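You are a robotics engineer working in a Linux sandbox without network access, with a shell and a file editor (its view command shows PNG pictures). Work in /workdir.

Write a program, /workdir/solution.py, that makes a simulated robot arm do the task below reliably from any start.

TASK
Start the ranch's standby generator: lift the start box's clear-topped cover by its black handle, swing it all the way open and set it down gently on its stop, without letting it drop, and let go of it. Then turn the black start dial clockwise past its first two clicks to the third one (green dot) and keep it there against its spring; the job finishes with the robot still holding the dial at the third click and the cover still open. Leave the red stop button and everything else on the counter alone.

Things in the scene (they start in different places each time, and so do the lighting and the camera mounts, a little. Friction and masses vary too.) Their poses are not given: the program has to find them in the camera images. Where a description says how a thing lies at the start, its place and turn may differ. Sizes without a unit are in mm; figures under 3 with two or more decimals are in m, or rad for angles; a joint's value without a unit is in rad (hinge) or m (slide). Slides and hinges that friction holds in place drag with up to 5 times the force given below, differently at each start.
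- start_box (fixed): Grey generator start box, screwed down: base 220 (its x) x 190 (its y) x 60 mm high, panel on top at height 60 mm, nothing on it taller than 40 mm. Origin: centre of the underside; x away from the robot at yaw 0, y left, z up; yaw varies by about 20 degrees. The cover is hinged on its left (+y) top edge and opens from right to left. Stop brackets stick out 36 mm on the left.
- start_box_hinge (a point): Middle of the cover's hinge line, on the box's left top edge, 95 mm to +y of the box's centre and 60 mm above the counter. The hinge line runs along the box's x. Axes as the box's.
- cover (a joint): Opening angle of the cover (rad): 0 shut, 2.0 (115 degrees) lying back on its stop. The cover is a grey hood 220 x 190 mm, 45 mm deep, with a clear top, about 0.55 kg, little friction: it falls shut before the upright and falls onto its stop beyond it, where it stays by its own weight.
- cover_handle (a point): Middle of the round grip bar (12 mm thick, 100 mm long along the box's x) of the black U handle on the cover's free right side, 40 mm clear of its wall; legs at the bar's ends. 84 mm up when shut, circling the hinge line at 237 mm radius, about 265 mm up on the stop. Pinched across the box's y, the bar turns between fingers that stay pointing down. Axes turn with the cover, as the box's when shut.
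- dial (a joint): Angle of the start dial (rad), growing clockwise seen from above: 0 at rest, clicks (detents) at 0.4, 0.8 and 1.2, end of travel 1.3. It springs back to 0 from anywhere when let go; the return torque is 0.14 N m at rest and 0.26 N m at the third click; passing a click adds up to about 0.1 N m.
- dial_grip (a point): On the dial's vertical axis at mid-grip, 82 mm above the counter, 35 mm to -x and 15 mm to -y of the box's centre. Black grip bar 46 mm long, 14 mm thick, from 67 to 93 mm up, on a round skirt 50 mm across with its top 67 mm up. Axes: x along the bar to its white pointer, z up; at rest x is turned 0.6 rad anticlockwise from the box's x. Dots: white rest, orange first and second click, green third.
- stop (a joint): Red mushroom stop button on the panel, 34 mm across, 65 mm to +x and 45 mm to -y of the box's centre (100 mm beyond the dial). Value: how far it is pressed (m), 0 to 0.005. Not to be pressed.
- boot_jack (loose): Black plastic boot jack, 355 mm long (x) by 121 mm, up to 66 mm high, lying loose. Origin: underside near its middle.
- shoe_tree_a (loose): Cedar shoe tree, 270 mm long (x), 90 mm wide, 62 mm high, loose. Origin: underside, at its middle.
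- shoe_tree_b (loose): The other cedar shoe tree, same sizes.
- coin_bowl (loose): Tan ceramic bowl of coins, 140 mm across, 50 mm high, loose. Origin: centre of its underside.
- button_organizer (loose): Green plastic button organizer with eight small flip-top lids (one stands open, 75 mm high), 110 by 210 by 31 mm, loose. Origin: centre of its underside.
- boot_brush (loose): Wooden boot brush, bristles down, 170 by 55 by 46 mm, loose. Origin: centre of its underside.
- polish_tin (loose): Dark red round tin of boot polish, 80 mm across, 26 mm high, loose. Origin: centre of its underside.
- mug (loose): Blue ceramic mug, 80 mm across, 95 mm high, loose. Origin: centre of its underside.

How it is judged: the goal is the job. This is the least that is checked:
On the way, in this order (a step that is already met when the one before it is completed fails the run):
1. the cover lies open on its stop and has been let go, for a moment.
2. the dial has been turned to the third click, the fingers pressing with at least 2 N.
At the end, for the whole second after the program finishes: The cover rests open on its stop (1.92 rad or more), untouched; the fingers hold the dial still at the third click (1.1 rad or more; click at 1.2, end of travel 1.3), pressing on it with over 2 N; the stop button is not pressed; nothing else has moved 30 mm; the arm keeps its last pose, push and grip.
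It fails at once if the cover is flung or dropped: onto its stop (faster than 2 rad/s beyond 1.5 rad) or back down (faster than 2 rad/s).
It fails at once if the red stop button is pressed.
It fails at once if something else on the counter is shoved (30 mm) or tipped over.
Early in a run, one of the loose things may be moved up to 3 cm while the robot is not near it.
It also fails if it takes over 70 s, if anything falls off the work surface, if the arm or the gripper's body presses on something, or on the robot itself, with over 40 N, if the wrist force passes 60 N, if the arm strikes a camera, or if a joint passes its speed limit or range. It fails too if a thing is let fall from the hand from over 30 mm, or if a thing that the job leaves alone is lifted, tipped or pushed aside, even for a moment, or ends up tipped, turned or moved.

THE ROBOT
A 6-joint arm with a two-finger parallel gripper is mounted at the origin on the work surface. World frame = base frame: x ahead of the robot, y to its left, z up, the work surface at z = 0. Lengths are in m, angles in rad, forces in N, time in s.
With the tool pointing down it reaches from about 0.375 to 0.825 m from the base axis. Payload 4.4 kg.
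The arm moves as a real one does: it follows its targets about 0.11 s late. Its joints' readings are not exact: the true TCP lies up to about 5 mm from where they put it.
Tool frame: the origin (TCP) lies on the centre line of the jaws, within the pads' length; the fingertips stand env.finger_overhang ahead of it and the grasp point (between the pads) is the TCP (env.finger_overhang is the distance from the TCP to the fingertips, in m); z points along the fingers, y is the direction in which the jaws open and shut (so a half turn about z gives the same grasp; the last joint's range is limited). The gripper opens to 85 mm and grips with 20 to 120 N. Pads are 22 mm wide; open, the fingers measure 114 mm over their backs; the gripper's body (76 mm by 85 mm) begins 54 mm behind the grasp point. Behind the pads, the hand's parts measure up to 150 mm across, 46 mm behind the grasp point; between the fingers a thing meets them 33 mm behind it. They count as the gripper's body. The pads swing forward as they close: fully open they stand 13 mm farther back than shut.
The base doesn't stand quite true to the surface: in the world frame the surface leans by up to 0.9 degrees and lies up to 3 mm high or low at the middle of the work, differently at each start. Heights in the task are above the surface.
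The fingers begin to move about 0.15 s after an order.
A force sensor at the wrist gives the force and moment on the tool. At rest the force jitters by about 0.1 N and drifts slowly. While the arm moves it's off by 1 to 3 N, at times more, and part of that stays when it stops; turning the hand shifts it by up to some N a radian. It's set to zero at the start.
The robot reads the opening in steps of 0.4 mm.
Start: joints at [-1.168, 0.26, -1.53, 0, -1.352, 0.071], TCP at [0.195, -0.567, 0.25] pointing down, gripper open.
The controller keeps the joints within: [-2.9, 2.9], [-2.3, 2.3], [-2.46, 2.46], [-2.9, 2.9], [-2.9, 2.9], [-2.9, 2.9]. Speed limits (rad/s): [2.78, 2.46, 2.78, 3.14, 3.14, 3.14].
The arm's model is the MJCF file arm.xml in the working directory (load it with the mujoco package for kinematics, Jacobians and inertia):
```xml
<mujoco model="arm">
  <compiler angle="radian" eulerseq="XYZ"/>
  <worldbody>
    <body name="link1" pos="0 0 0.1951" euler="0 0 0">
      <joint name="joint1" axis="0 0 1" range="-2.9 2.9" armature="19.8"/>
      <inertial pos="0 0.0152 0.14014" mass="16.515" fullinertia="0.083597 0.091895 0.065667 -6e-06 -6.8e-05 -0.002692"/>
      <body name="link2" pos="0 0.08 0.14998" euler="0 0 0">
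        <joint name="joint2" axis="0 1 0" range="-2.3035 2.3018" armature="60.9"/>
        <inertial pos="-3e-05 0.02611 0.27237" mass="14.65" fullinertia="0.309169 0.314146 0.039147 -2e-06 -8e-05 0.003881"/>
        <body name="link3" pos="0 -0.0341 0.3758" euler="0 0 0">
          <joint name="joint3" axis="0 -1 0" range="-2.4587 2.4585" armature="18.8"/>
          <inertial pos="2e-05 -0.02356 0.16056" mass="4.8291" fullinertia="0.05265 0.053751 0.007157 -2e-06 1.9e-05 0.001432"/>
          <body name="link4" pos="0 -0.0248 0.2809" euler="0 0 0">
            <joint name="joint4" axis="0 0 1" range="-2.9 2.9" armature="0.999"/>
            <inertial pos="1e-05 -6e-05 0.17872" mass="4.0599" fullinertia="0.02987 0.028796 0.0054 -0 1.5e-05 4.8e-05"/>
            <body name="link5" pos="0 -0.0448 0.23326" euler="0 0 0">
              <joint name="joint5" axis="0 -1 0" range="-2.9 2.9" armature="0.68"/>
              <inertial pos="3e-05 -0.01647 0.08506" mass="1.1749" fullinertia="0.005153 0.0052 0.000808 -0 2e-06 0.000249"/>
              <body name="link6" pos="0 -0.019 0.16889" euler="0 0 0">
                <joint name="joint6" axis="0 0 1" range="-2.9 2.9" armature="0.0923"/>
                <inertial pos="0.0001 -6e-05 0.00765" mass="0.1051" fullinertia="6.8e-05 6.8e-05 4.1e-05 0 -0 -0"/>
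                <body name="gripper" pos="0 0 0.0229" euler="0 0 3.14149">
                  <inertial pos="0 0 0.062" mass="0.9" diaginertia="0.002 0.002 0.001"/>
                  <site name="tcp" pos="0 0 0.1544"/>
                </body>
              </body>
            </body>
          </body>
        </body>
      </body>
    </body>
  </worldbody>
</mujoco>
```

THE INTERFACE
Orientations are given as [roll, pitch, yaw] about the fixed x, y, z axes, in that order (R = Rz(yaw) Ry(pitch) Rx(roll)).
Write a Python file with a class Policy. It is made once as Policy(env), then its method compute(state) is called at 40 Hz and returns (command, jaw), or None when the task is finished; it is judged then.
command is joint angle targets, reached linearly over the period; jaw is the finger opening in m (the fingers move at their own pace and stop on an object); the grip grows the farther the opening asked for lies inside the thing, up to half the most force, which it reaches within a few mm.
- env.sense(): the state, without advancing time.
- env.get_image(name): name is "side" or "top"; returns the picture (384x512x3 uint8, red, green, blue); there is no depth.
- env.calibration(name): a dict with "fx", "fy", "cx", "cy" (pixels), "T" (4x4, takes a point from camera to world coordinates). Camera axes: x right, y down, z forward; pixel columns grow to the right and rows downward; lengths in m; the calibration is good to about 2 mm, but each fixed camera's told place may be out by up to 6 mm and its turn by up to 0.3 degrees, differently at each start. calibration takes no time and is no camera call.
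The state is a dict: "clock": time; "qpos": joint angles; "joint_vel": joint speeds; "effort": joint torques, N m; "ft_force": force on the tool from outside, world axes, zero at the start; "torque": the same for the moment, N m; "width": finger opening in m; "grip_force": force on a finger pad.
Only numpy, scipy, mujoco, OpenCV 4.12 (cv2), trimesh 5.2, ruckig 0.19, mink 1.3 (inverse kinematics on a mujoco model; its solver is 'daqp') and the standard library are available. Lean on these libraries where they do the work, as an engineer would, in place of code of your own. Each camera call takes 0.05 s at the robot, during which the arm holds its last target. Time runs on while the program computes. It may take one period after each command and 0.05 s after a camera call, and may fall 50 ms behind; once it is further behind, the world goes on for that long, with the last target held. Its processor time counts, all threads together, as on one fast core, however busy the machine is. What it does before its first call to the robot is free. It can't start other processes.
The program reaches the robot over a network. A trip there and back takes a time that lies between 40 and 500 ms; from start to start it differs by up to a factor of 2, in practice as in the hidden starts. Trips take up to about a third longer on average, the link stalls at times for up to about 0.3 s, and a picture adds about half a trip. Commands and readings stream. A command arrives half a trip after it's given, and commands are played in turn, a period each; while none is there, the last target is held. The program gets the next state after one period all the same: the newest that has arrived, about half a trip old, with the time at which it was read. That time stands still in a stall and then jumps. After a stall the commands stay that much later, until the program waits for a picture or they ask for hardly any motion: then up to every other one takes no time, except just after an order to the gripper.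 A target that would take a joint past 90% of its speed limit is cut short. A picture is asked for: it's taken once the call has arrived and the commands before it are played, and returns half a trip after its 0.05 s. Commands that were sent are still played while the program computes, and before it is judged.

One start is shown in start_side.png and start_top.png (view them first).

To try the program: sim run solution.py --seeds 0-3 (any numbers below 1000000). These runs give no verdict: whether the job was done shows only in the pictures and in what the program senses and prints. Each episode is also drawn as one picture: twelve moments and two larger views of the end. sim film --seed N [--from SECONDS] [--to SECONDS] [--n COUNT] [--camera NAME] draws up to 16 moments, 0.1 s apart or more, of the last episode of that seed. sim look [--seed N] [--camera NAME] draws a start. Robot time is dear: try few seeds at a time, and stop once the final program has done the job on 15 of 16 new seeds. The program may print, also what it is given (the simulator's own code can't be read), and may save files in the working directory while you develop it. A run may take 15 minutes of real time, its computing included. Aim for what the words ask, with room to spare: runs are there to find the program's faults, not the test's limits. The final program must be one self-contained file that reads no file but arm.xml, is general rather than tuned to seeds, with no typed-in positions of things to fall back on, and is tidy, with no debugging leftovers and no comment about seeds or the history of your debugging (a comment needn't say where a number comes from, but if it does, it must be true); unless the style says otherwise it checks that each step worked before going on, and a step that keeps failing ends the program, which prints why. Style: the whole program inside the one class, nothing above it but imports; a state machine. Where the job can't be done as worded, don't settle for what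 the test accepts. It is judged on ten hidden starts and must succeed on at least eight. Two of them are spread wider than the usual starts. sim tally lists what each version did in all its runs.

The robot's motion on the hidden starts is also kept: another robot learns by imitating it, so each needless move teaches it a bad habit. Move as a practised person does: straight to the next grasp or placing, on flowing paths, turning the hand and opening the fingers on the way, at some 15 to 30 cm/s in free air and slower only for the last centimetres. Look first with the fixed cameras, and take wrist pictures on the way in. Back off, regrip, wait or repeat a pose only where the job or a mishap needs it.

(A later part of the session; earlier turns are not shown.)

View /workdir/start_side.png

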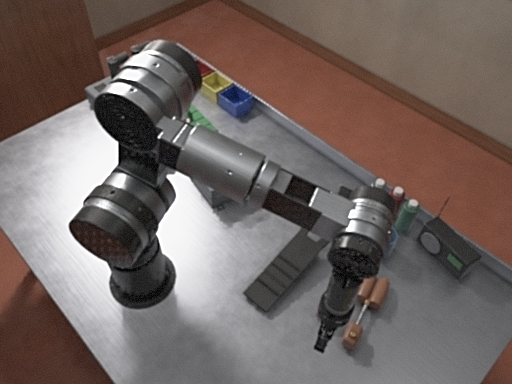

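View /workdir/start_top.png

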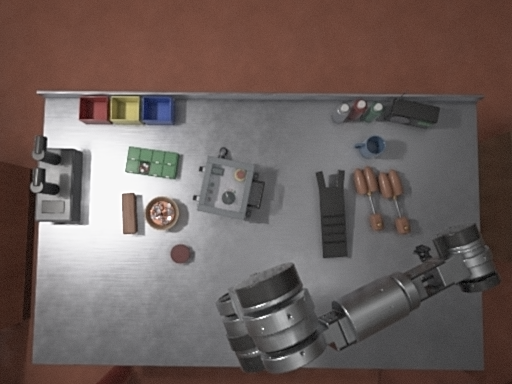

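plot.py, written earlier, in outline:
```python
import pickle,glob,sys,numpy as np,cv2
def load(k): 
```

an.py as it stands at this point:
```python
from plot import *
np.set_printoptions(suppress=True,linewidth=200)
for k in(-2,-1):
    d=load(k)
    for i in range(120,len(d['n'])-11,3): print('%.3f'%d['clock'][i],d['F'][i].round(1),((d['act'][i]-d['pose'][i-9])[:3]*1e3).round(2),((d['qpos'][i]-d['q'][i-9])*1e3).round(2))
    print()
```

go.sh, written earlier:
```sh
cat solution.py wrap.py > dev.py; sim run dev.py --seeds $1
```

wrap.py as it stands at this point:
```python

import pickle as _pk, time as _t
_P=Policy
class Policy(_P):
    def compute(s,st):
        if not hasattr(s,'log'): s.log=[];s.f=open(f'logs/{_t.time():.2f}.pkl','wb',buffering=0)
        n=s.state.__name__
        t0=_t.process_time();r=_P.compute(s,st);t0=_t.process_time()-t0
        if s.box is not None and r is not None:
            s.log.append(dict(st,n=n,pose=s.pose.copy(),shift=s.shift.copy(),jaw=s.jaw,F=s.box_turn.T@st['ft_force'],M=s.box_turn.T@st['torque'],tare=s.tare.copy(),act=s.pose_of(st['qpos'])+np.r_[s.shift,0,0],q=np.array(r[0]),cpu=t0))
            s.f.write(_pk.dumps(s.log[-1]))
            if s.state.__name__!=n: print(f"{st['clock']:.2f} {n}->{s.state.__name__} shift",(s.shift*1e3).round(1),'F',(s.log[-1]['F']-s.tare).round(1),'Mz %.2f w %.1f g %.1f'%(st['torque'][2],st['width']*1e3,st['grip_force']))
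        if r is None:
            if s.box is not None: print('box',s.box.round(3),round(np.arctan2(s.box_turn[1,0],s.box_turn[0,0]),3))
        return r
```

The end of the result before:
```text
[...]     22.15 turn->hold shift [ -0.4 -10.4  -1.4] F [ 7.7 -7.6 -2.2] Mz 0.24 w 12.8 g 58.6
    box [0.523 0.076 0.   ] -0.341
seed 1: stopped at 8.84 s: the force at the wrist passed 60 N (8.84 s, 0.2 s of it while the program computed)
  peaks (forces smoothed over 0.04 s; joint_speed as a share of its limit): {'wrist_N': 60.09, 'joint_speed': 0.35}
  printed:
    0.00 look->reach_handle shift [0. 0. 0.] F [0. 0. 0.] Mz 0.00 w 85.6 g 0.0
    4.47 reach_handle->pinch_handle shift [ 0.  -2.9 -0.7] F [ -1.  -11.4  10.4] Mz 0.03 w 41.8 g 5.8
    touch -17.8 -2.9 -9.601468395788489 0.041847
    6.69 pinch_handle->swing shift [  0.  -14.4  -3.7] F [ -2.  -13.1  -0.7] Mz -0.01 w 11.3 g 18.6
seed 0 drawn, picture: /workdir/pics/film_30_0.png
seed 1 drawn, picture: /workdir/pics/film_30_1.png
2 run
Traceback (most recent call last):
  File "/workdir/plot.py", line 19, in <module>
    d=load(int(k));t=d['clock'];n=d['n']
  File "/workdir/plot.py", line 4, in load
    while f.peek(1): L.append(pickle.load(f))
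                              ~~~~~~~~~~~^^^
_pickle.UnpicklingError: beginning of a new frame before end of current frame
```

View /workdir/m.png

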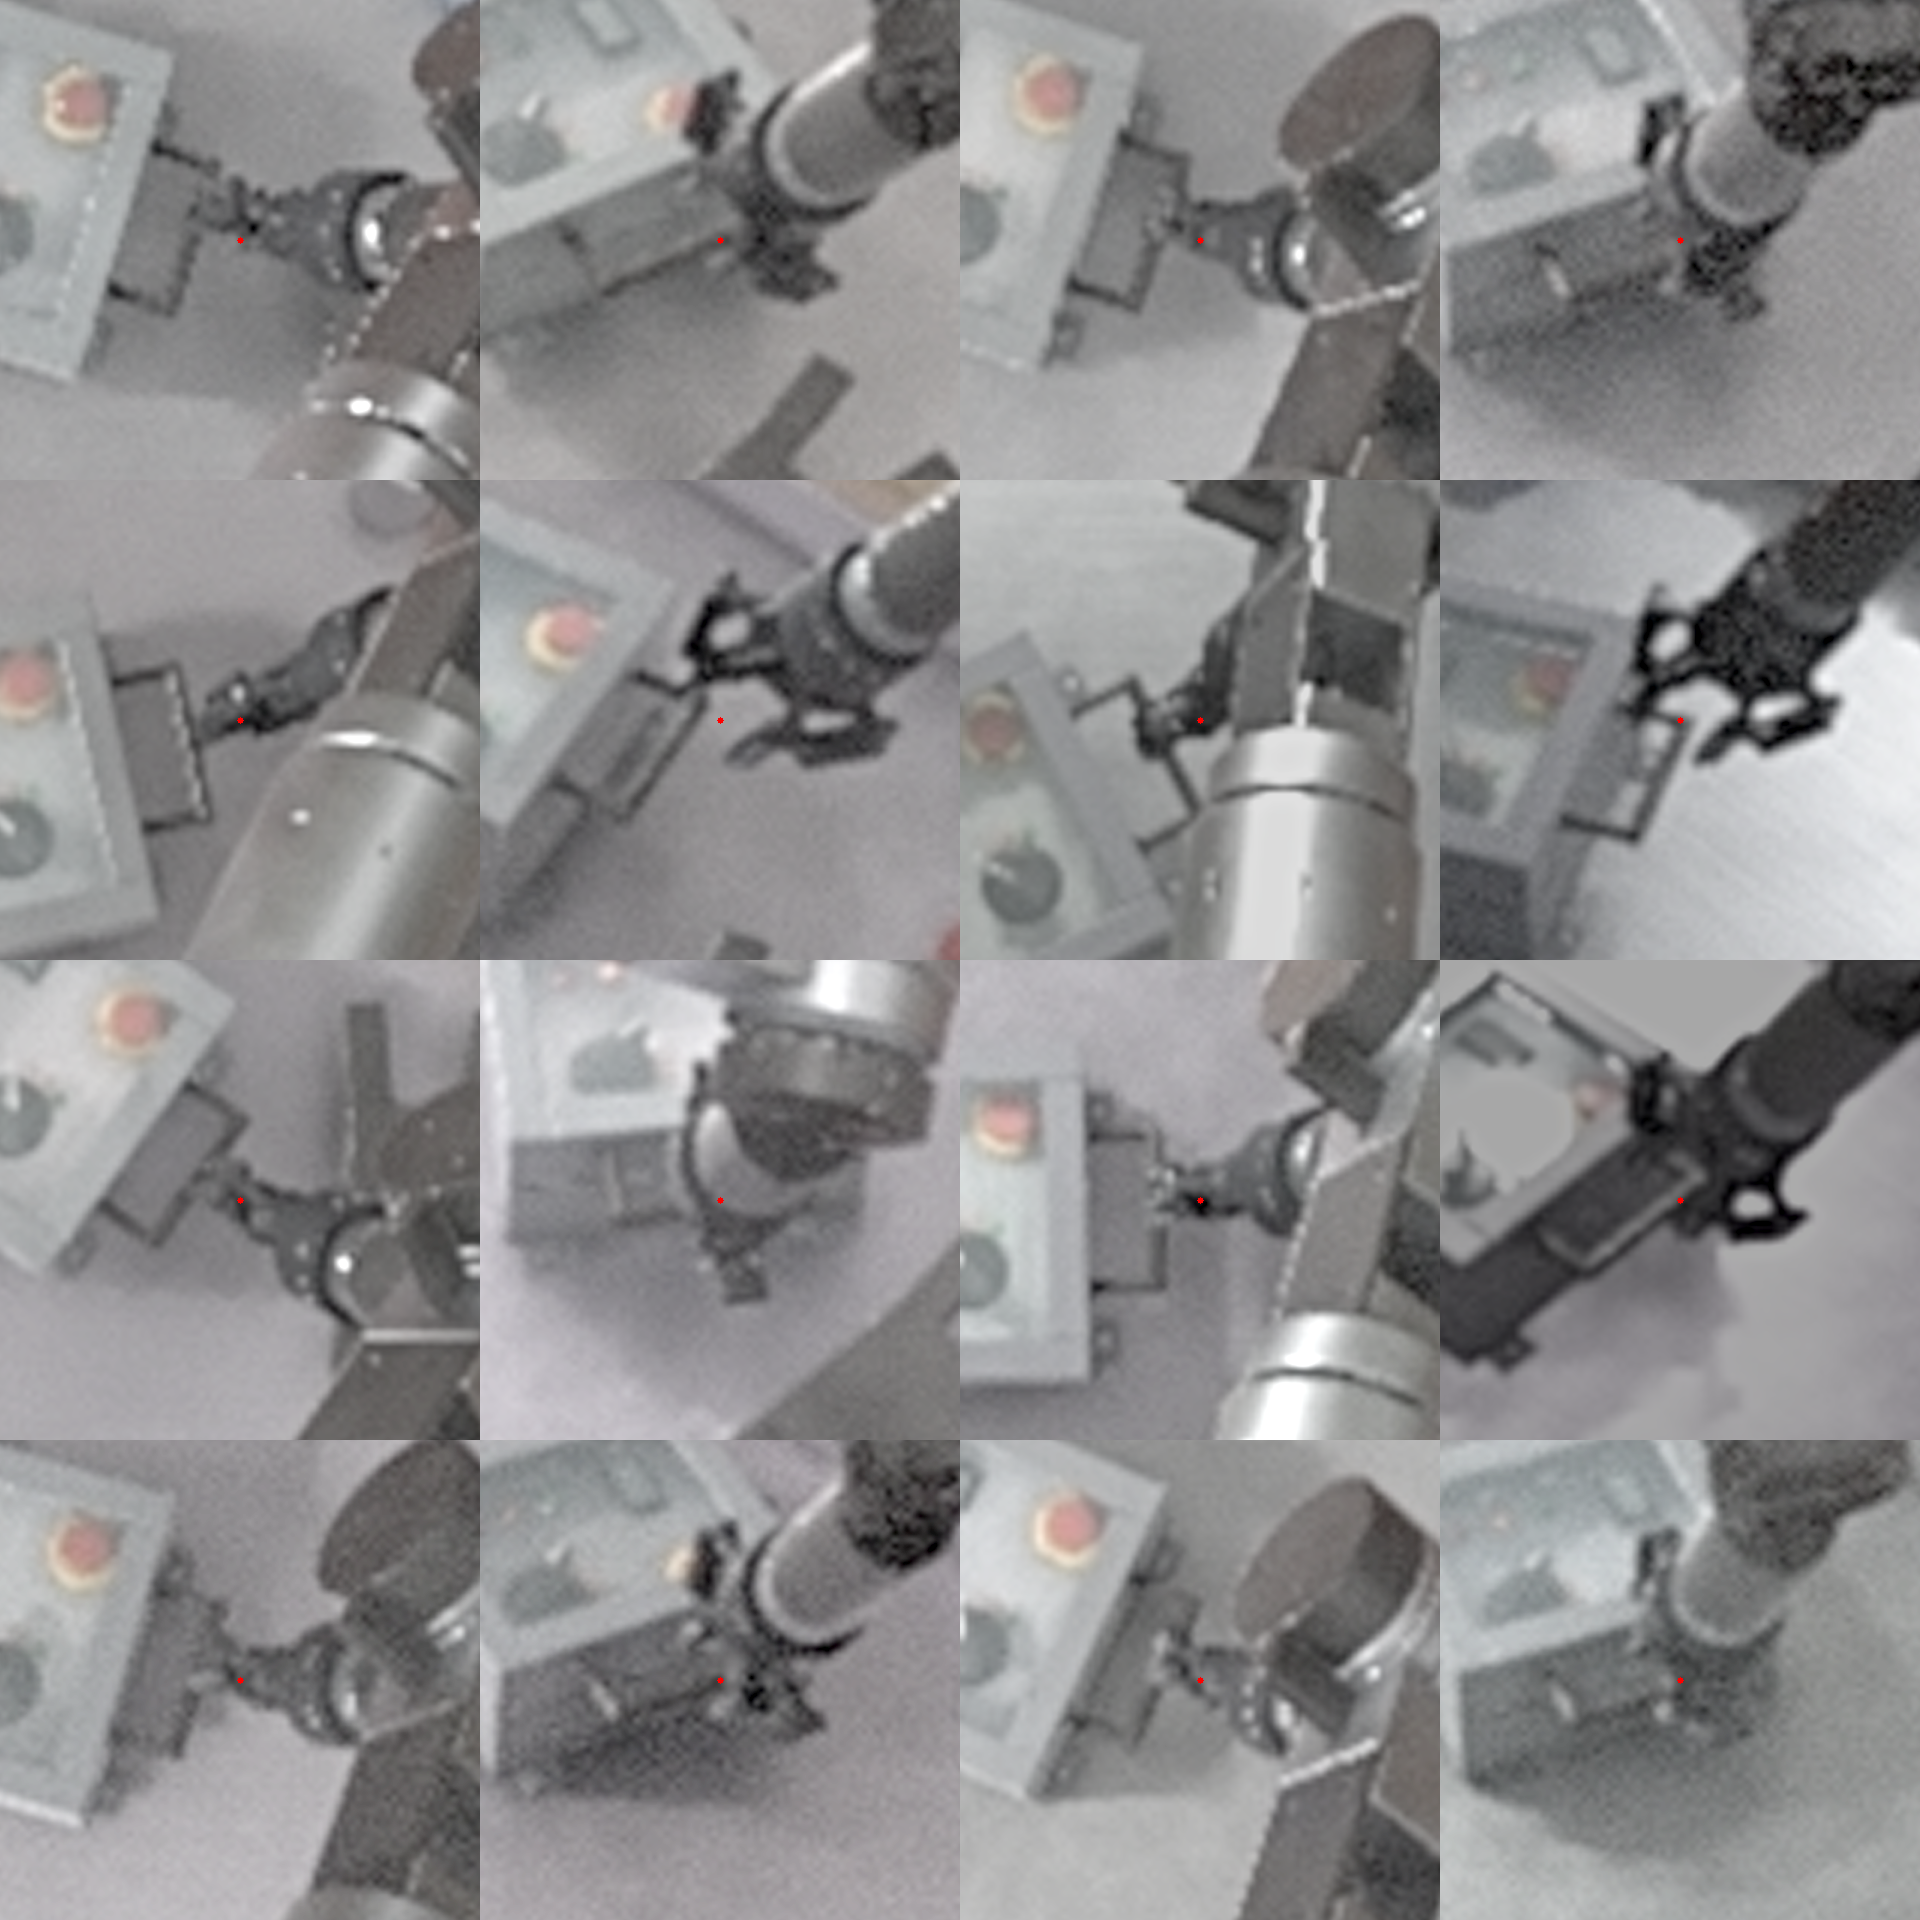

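```bash
cd /workdir; rm logs/*; sed -i "s|{_t.time():.2f}.pkl|{_t.time():.6f}.pkl|" wrap.py; sh go.sh 0-1 | grep -E "seed|peaks"; python plot.py -2 -1
```

View /workdir/m.png

```text
seed 0: ran (24.14 s, 0.12 s of it while the program computed)
  peaks (forces smoothed over 0.04 s; joint_speed as a share of its limit): {'wrist_N': 51.75, 'joint_speed': 0.32}
seed 1: stopped at 8.73 s: the force at the wrist passed 60 N (8.73 s, 0.08 s of it while the program computed)
  peaks (forces smoothed over 0.04 s; joint_speed as a share of its limit): {'wrist_N': 60.27, 'joint_speed': 0.35}
seed 0 drawn, picture: /workdir/pics/film_32_0.png
seed 1 drawn, picture: /workdir/pics/film_32_1.png
```

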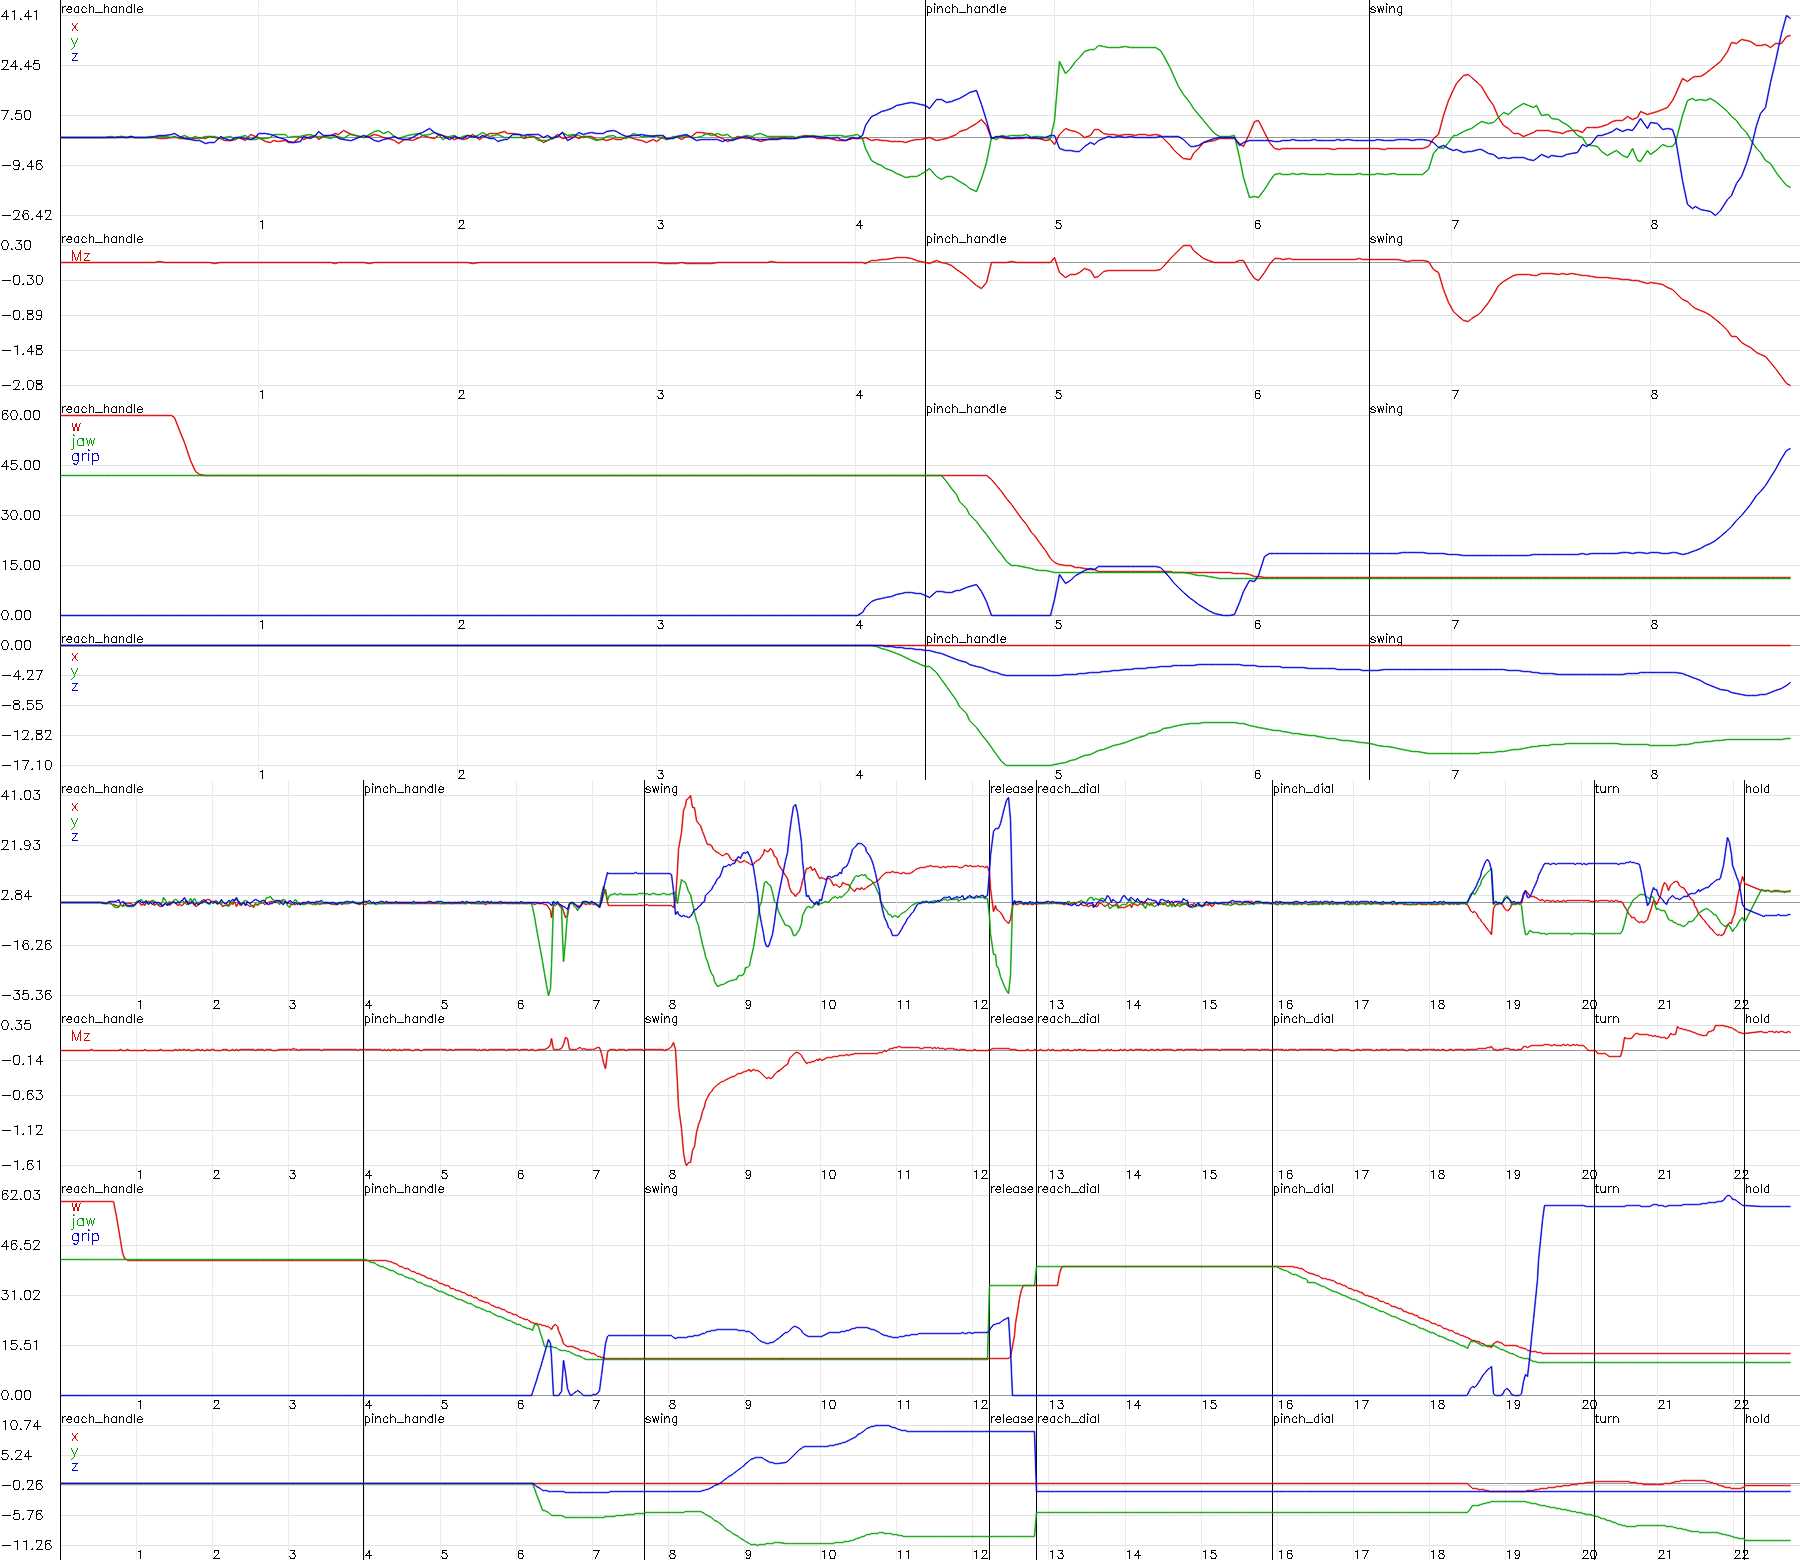

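```bash
cd /workdir; cat > an.py <<'E'
from plot import *
np.set_printoptions(suppress=True,linewidth=220)
for k in(-2,-1):
    d=load(k);t=d['clock']
    print(k,[(i,round(t[i]-i*.025,3)) for i in range(1,len(t),30)])
    tt=np.arange(len(t))*.025+np.median(t-np.arange(len(t))*.025)
    for n in('reach_handle','reach_dial'):
      m=(d['n']==n)&(np.abs(d['F']).max(1)<3.5)
      if m.sum()<10: continue
      v=d['joint_vel'];vd=np.gradient(d['q'],axis=0)/.025;ad=np.gradient(vd,axis=0)/.025
      for j in range(6):
        I=lambda a:np.interp(t-.22,tt,a[:,j])
        A=np.c_[I(vd),I(ad),np.tanh(v[:,j]/.005),np.ones(len(t))];e=d['qpos'][:,j]-I(d['q']);mm=m&(abs(v[:,j])>.005)
        if mm.sum()<10: continue
        c=np.linalg.lstsq(A[mm],e[mm],rcond=None)[0];print(n,j,(c*1e3).round(2),(np.std(e[mm]-A[mm]@c)*1e3).round(2),(np.std(e[mm])*1e3).round(2))
    ii=np.nonzero(d['n']=='swing')[0]
    for i in ii[::4]:
        s=8 if k==-2 else 9
        print('%.2f'%t[i],d['F'][i].round(0),d['M'][i].round(1),round(d['grip_force'][i]),(d['pose'][i-s][1:3]*1e3).round(),((d['act'][i]-d['pose'][i-s]-np.r_[d['shift'][i-s],0,0])*1e3).round(1),((d['qpos'][i]-d['q'][i-s])*1e3).round(1),d['qpos'][i][3:].round(2))
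E
python an.py
```

```text
-2 [(1, np.float64(0.175)), (31, np.float64(0.183)), (61, np.float64(0.175)), (91, np.float64(0.175)), (121, np.float64(0.175)), (151, np.float64(0.175)), (181, np.float64(0.183)), (211, np.float64(0.183)), (241, np.float64(0.175)), (271, np.float64(0.183)), (301, np.float64(0.175)), (331, np.float64(0.183))]
reach_handle 0 [  11.92    5.86  160.21 -160.35] 5.25 6.32
reach_handle 1 [-2.42 -4.4  -0.7  -6.21] 3.02 3.67
reach_handle 2 [29.62 -0.85 -8.24 -5.63] 2.08 4.75
reach_handle 3 [-17.32   4.21 -15.96  14.32] 0.65 1.28
reach_handle 4 [-2.37  1.24 -2.5   0.85] 1.22 3.09
reach_handle 5 [ 16.74   7.12  63.67 -62.11] 12.89 16.57
6.61 [ -4. -13.  -1.] [-2.4  0.6  0.1] 19 [-141.   82.] [   1.8   -0.5    1.4 6279.4   -0.2] [-0.6 -1.1  2.1  2.1  0.7  2. ] [ 0.25 -1.15  2.56]
6.71 [ -4. -12.  -1.] [-2.4  0.6  0.1] 19 [-141.   82.] [   1.8   -0.1    1.5 6279.3   -0.2] [-0.  -1.7  1.5  2.2  0.7  2.6] [ 0.25 -1.15  2.56]
6.80 [ -4. -13.  -1.] [-2.4  0.6  0. ] 19 [-141.   82.] [   1.8    0.3    1.6 6280.1   -0.2] [ 0.6 -2.3  0.9  2.3  1.   2.4] [ 0.25 -1.15  2.56]
6.91 [-1. -6. -2.] [-1.2  0.  -0.1] 18 [-140.   83.] [   1.7    0.5    0.4 6280.3    0.1] [ 0.9 -0.8  0.3  2.8  2.7  1.8] [ 0.25 -1.15  2.56]
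7.01 [16.  1. -4.] [-0.3 -2.8 -0.8] 18 [-140.   88.] [   1.6    0.6   -2.4 6278.1    2.7] [-0.6  4.3  0.3  5.4  5.9  0.6] [ 0.25 -1.16  2.57]
7.10 [20.  3. -5.] [-0.2 -3.5 -1. ] 18 [-139.   97.] [   1.6    0.5   -4.7 6275.4    5.2] [-2.1  8.8  0.9  7.7  8.1  0.2] [ 0.24 -1.17  2.58]
7.21 [11.  5. -6.] [ 0.2 -1.9 -0.5] 18 [-136.  110.] [   1.7    0.4   -3.  6275.7    4.8] [-1.6  7.3  2.6  6.4  4.3  2.1] [ 0.23 -1.19  2.59]
7.31 [ 1. 10. -7.] [ 1.1 -0.4 -0.2] 18 [-132.  127.] [   2.1    0.6   -1.5 6276.3    5.4] [-1.2  6.2  4.3  6.4  1.1  2.7] [ 0.22 -1.21  2.61]
7.41 [ 1. 10. -8.] [ 1.2 -0.4 -0.2] 18 [-125.  146.] [   2.5    0.8   -0.6 6276.7    5.1] [-0.9  4.4  4.   6.9  1.5  2.5] [ 0.21 -1.23  2.64]
7.50 [ 2.  6. -6.] [ 0.6 -0.4 -0.2] 18 [-117.  164.] [   2.9   -0.1   -1.  6277.2    4.6] [-2.3  5.   3.9  7.1  4.1  0.1] [ 0.2  -1.26  2.67]
7.60 [ 2.  3. -5.] [-0.1 -0.5 -0.2] 18 [-107.  182.] [   3.3   -0.6   -0.1 6277.5    3.2] [-2.5  3.5  4.1  6.2  4.6  0.1] [ 0.19 -1.28  2.7 ]
7.70 [ 3. -3. -2.] [-0.8 -0.7 -0.2] 18 [-96. 199.] [   3.7   -1.2    0.4 6277.6    1.8] [-2.8  3.1  4.6  5.2  5.4  0.1] [ 0.18 -1.3   2.73]
7.81 [ 5. -5.  2.] [-1.3 -1.  -0.3] 19 [-83. 214.] [   4.2   -0.6    2.1 6277.6   -0.1] [-0.7  0.3  5.   3.5  4.7  3.1] [ 0.17 -1.32  2.77]
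7.91 [ 6. -4.  2.] [-1.  -1.2 -0.3] 18 [-69. 229.] [   4.5   -0.7    2.4 6277.4   -0.5] [-0.7  0.2  5.5  3.1  5.4  3.4] [ 0.16 -1.33  2.81]
8.00 [ 8. -6.  5.] [-1.4 -1.6 -0.3] 19 [-54. 242.] [   4.8   -1.9    1.6 6277.4    0.5] [-3.6  2.3  6.   3.9  7.1  0.2] [ 0.15 -1.35  2.85]
8.11 [12. -3.  3.] [-0.9 -2.2 -0.5] 19 [-38. 254.] [   5.1   -0.4    2.8 6281.5    2. ] [-1.9  0.   6.1  5.2  6.3 -2.3] [ 0.15 -1.36  2.89]
8.21 [ 20.  13. -24.] [ 1.3 -3.5 -0.7] 19 [-21. 265.] [ 4.3 -4.4  1.7 13.3 12. ] [ 0.8 -0.5  5.   5.4  8.2 -3.5] [ 0.15 -1.38  2.9 ]
8.30 [ 23.  13. -25.] [ 1.3 -4.  -0.9] 22 [ -3. 274.] [  2.7 -14.3  -1.2  27.   22.5] [-0.   2.   4.   1.2 10.5 -1.2] [ 0.15 -1.39  2.9 ]
8.41 [ 32.   7. -20.] [ 0.6 -5.6 -1.3] 27 [ 16. 281.] [  2.3 -23.   -2.6  43.5  36.4] [ 0.1  2.3  4.2  0.7 12.7 -1. ] [ 0.15 -1.39  2.9 ]
8.50 [33. -1. -5.] [-0.6 -5.9 -1.4] 33 [ 35. 287.] [  2.4 -33.8  -3.5  58.6  49.1] [-2.1  3.4  6.2 -1.6 14.2 -1. ] [ 0.15 -1.39  2.9 ]
8.60 [30. -9. 18.] [-1.7 -5.7 -1.7] 41 [ 55. 292.] [  2.6 -44.1  -3.3  75.5  61.7] [-2.9  2.2  8.4 -4.3 13.5 -1. ] [ 0.15 -1.39  2.9 ]
8.70 [ 35. -17.  40.] [-2.  -6.3 -2.1] 50 [ 75. 294.] [  2.7 -54.1  -2.7  92.4  75.5] [-3.7  0.2 10.9 -6.5 11.  -1. ] [ 0.16 -1.39  2.9 ]
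-1 [(1, np.float64(0.242)), (31, np.float64(0.233)), (61, np.float64(0.242)), (91, np.float64(0.242)), (121, np.float64(0.242)), (151, np.float64(0.242)), (181, np.float64(0.242)), (211, np.float64(0.242)), (241, np.float64(0.242)), (271, np.float64(0.242)), (301, np.float64(0.242)), (331, np.float64(0.242)), (361, np.float64(0.242)), (391, np.float64(0.242)), (421, np.float64(0.242)), (451, np.float64(0.242)), (481, np.float64(0.242)), (511, np.float64(0.242)), (541, np.float64(0.242)), (571, np.float64(0.242)), (601, np.float64(0.242)), (631, np.float64(0.242)), (661, np.float64(0.233)), (691, np.float64(0.242)), (721, np.float64(0.242)), (751, np.float64(0.242)), (781, np.float64(0.242)), (811, np.float64(0.242)), (841, np.float64(0.233)), (871, np.float64(0.233))]
reach_handle 0 [-35.31  -1.26  -8.15   8.15] 0.82 7.1
reach_handle 1 [-73.49  -4.49   3.02  -7.56] 4.0 12.14
reach_handle 2 [-40.68  -3.9    8.17   7.23] 1.48 5.41
reach_handle 3 [ -36.32    0.94 -184.63  183.34] 0.31 2.39
reach_handle 4 [-42.12   2.04  -3.41   1.73] 1.55 7.88
reach_handle 5 [-34.01   1.55  -3.63  -3.23] 0.21 1.32
reach_dial 0 [-39.81   1.27  -2.97   1.59] 1.36 6.01
reach_dial 1 [-52.38  -1.99   0.45  -1.5 ] 3.37 14.56
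reach_dial 2 [-52.07   1.41  -1.31   2.76] 3.38 16.28
reach_dial 3 [ -5658.78 -14951.6      -7.3       4.63] 0.46 1.92
reach_dial 4 [-38.32   1.63  -1.47  -0.96] 2.44 11.02
reach_dial 5 [-25.27   2.11 -22.34 -18.3 ] 1.24 11.41
7.72 [-1.  3. 11.] [0.9 0.1 0. ] 18 [-141.   82.] [ 1.2  0.2  1.5 -0.4  1.4] [-0.6 -2.6  0.5  1.3  0.3 -1.1] [ 0.3  -0.97 -0.05]
7.82 [-1.  3. 11.] [0.9 0.1 0. ] 18 [-141.   82.] [ 1.2  0.1  1.5 -0.3  1.4] [-0.9 -2.6  0.5  1.3  0.4 -1.5] [ 0.3  -0.97 -0.05]
7.92 [-1.  3. 11.] [0.9 0.1 0. ] 18 [-141.   82.] [ 1.2 -0.1  1.4 -0.4  1.4] [-1.3 -2.5  0.5  1.3  0.4 -1.8] [ 0.3  -0.97 -0.05]
8.01 [-1.  3. 11.] [0.9 0.1 0. ] 18 [-140.   83.] [ 1.2 -0.2  0.9 -0.6  1.7] [-1.6 -1.5  0.3  1.9  1.4 -2.5] [ 0.3  -0.97 -0.05]
8.12 [13. -0. -4.] [-0.4 -2.3 -0.5] 18 [-140.   86.] [ 1.  -0.4 -2.  -8.8  3.9] [-3.9  3.5 -1.   5.7  6.7  0.1] [ 0.3  -0.97 -0.05]
8.22 [37.  8. -5.] [ 0.9 -6.5 -1.6] 18 [-139.   94.] [  0.6  -1.1  -4.7 -13.6   3.7] [-5.   6.6 -3.9  6.5 12.5  2.2] [ 0.3  -0.98 -0.03]
8.32 [36. -1. -4.] [-0.4 -6.2 -1.4] 18 [-137.  106.] [ -0.4  -1.6  -5.2 -13.3   2. ] [-4.5  5.5 -5.9  4.3 12.2  3.8] [ 0.28 -1.01 -0.01]
8.42 [ 29. -13.  -1.] [-2.4 -5.1 -1. ] 19 [-133.  122.] [ -0.6  -2.1  -4.  -12.    0.3] [-4.3  2.9 -5.9  1.7  9.2  4.9] [ 0.26 -1.04  0.03]
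8.52 [ 22. -22.   3.] [-4.1 -4.  -0.7] 20 [-127.  141.] [ -0.4  -2.8  -3.1 -10.6  -1. ] [-4.7  0.6 -6.1 -0.4  7.8  4.5] [ 0.24 -1.08  0.06]
8.61 [ 20. -30.   7.] [-4.9 -3.4 -0.5] 20 [-119.  160.] [-0.1 -3.8 -3.8 -9.8 -0.8] [-6.9  0.5 -7.5 -0.2  9.5  1.1] [ 0.23 -1.11  0.1 ]
8.72 [ 18. -31.  14.] [-5.2 -3.1 -0.4] 20 [-110.  177.] [ 0.  -3.2 -1.8 -9.4 -2. ] [-4.7 -1.9 -5.8 -2.2  5.9  4.5] [ 0.21 -1.15  0.14]
8.82 [ 17. -30.  14.] [-5.  -3.  -0.4] 20 [-99. 194.] [ 0.2 -3.1 -1.9 -9.2 -2.1] [-4.5 -1.3 -5.3 -2.3  5.6  4.6] [ 0.19 -1.18  0.19]
8.92 [ 16. -28.  17.] [-4.6 -2.9 -0.3] 20 [-86. 210.] [ 0.3 -2.7 -2.1 -9.1 -1.7] [-4.  -0.5 -4.9 -1.8  5.7  4.8] [ 0.18 -1.21  0.23]
9.02 [ 16. -25.  19.] [-4.1 -2.8 -0.3] 20 [-73. 225.] [ 0.5 -2.2 -2.3 -9.  -1.2] [-3.5  0.2 -4.5 -1.3  5.8  5. ] [ 0.16 -1.24  0.27]
9.12 [ 15. -17.  13.] [-2.8 -2.7 -0.3] 19 [-58. 239.] [ 0.6 -1.5 -2.2 -8.8  0.2] [-2.9  0.2 -4.3 -0.1  6.1  5.1] [ 0.15 -1.26  0.31]
9.22 [17.  0. -8.] [-0.1 -3.1 -0.3] 17 [-42. 251.] [ 0.6  0.5 -0.9 -8.7  5.3] [-1.7 -3.1 -5.   3.7  8.   5.1] [ 0.14 -1.29  0.36]
9.31 [ 19.   7. -17.] [ 0.8 -3.5 -0.4] 16 [-25. 262.] [ 0.4  0.6 -1.4 -8.   9.4] [-3.5 -6.1 -8.8  6.7 12.   1.6] [ 0.13 -1.3   0.4 ]
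9.42 [17. -0. -2.] [-0.4 -3.1 -0.3] 17 [ -8. 272.] [ 0.4  1.7 -0.5 -6.9  7.4] [ 0.1 -5.1 -6.2  4.1 10.2  5.1] [ 0.12 -1.32  0.44]
9.45 [15. -3.  2.] [-0.8 -2.6 -0.3] 18 [ 11. 280.] [  0.3 -11.2  -5.2  -6.9  13.7] [-26.4 -18.  -28.1  11.6  18.7 -23.6] [ 0.11 -1.33  0.46]
9.62 [  4. -10.  32.] [-1.5 -0.5 -0.1] 21 [ 30. 286.] [ 0.6 -0.7 -0.5 -3.3  7. ] [-4.4 -5.1 -6.2  4.4  7.6 -2.5] [ 0.09 -1.35  0.52]
9.72 [  4. -10.  29.] [-1.3 -0.8 -0. ] 21 [ 50. 291.] [ 0.7 -6.4 -1.6 -6.4  8.7] [-14.7 -12.  -15.4   6.7   9.5 -10.1] [ 0.08 -1.36  0.55]
9.82 [13. -2.  2.] [-0.6 -2.3 -0.2] 18 [ 70. 294.] [ 0.6 -7.9 -1.5 -7.7 11.2] [-17.1 -16.9 -20.6   7.9  12.4 -11.5] [ 0.07 -1.37  0.59]
9.92 [13. -1. -1.] [-0.5 -2.4 -0.2] 18 [ 90. 295.] [ 0.5 -7.6 -1.8 -6.5 11.4] [-16.  -17.2 -21.8   8.   13.3 -11.5] [ 0.06 -1.38  0.63]
10.02 [ 9. -0.  1.] [-0.4 -1.9 -0.1] 18 [110. 295.] [ 0.4 -7.3 -1.7 -5.8 11. ] [-15.1 -16.3 -20.8   8.3  12.  -11. ] [ 0.05 -1.39  0.66]
10.12 [ 9.  0. 10.] [ 0.  -1.5 -0.1] 19 [130. 293.] [ 0.5 -7.  -1.1 -5.4 11. ] [-14.4 -16.1 -19.8   8.4  11.  -10.5] [ 0.05 -1.4   0.7 ]
10.22 [ 6.  2. 10.] [ 0.2 -1.4 -0.1] 19 [150. 289.] [ 0.6 -6.7 -0.4 -5.  11.5] [-13.7 -16.6 -19.4   8.5  10.7 -10.1] [ 0.04 -1.4   0.73]
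10.32 [ 7.  3. 13.] [ 0.6 -1.3 -0.1] 20 [168. 284.] [ 0.6 -6.1 -0.  -4.4 11.8] [-12.7 -16.4 -18.8   8.6  10.6  -9.7] [ 0.03 -1.41  0.76]
10.42 [ 5.  8. 20.] [ 1.3 -1.  -0.1] 21 [183. 278.] [ 0.7 -4.3 -0.6 -3.4 11.7] [-10.5 -12.7 -15.7   8.8  10.8  -8.5] [ 0.02 -1.41  0.78]
10.52 [ 5. 10. 23.] [ 1.9 -0.8 -0. ] 21 [194. 274.] [ 0.7 -2.3 -1.6 -2.7 11.3] [ -8.2  -8.  -12.1   9.1  11.1  -7. ] [ 0.02 -1.41  0.8 ]
10.61 [ 6. 10. 20.] [ 1.8 -1.  -0. ] 21 [201. 270.] [ 0.7 -1.7 -2.4 -2.4 10.5] [ -7.4  -5.8 -11.    8.9  11.2  -6.4] [ 0.01 -1.41  0.81]
10.72 [ 8.  6. 11.] [ 0.9 -1.4 -0. ] 20 [204. 269.] [ 0.7 -0.9 -3.7 -2.6  8. ] [-5.8 -2.1 -9.   7.5 10.9 -4.4] [ 0.01 -1.41  0.81]
10.82 [10. -1. -3.] [-0.2 -1.9 -0. ] 19 [205. 268.] [ 0.7 -1.9 -4.1 -3.5  5.8] [ -6.2  -2.3 -10.2   6.3  10.1  -3.6] [ 0.01 -1.41  0.82]
10.92 [ 11.  -5. -10.] [-0.9 -2.1  0. ] 18 [206. 267.] [ 0.6 -3.4 -4.1 -4.6  4.5] [ -7.3  -3.9 -12.3   5.5   9.4  -3.5] [ 0.01 -1.42  0.82]
11.02 [ 11.  -6. -12.] [-1. -2.  0.] 18 [208. 267.] [ 0.6 -3.9 -4.  -5.1  4. ] [ -7.8  -4.5 -12.9   5.5   8.8  -3.4] [ 0.01 -1.42  0.82]
11.12 [11. -4. -8.] [-0.7 -2.1  0. ] 18 [209. 266.] [ 0.7 -3.8 -3.8 -5.2  4.2] [ -7.7  -4.3 -12.3   5.6   8.4  -3.4] [ 0.01 -1.42  0.82]
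11.22 [12. -1. -3.] [-0.3 -2.2  0. ] 19 [210. 265.] [ 0.6 -3.6 -3.3 -5.   4.2] [ -7.5  -4.3 -11.2   5.6   7.5  -3.4] [ 0.01 -1.42  0.82]
11.32 [13. -0. -0.] [-0.1 -2.4  0. ] 19 [211. 265.] [ 0.6 -3.6 -2.8 -4.9  4.1] [ -7.4  -4.7 -10.7   5.5   6.6  -3.3] [ 0.01 -1.42  0.83]
11.42 [14. -0.  0.] [-0.1 -2.5  0. ] 19 [213. 264.] [ 0.6 -3.7 -2.4 -5.   4.2] [ -7.5  -5.1 -10.6   5.4   6.2  -3.3] [ 0.01 -1.42  0.83]
11.52 [14.  1.  1.] [-0.1 -2.5  0. ] 19 [214. 263.] [ 0.6 -3.8 -2.4 -4.9  4.1] [ -7.5  -5.3 -10.8   5.4   6.1  -3.4] [ 0.01 -1.42  0.83]
11.62 [14.  1.  2.] [ 0.  -2.5  0. ] 19 [215. 263.] [ 0.6 -3.8 -2.3 -4.9  4.2] [ -7.5  -5.3 -10.6   5.5   6.   -3.3] [ 0.01 -1.42  0.83]
11.72 [14.  1.  1.] [ 0.  -2.4  0. ] 19 [216. 262.] [ 0.6 -3.7 -2.2 -5.   4.2] [ -7.5  -5.3 -10.5   5.5   6.   -3.3] [ 0.   -1.42  0.83]
11.81 [13.  0.  2.] [-0.  -2.4  0. ] 19 [218. 261.] [ 0.6 -3.8 -2.2 -5.   4.2] [ -7.5  -5.5 -10.7   5.5   5.9  -3.4] [ 0.   -1.42  0.83]
11.92 [14.  1.  2.] [ 0.1 -2.4 -0. ] 19 [219. 260.] [ 0.6 -3.7 -2.2 -5.   4.2] [ -7.4  -5.3 -10.5   5.5   5.8  -3.2] [ 0.   -1.42  0.84]
12.02 [14.  1.  2.] [ 0.1 -2.4  0. ] 19 [220. 260.] [ 0.5 -3.7 -2.2 -5.   4.2] [ -7.4  -5.3 -10.4   5.6   5.7  -3.2] [ 0.   -1.42  0.84]
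12.12 [14.  2.  3.] [ 0.1 -2.4 -0. ] 19 [221. 259.] [ 0.5 -3.7 -2.2 -5.   4.1] [ -7.4  -5.3 -10.3   5.6   5.6  -3.2] [ 0.   -1.42  0.84]
12.22 [11. -5. 12.] [-1.2 -2.1  0. ] 20 [222. 258.] [ 0.6 -3.8 -2.  -5.   3.9] [ -7.4  -5.4 -10.3   5.4   5.4  -3.2] [ 0.   -1.42  0.84]
```

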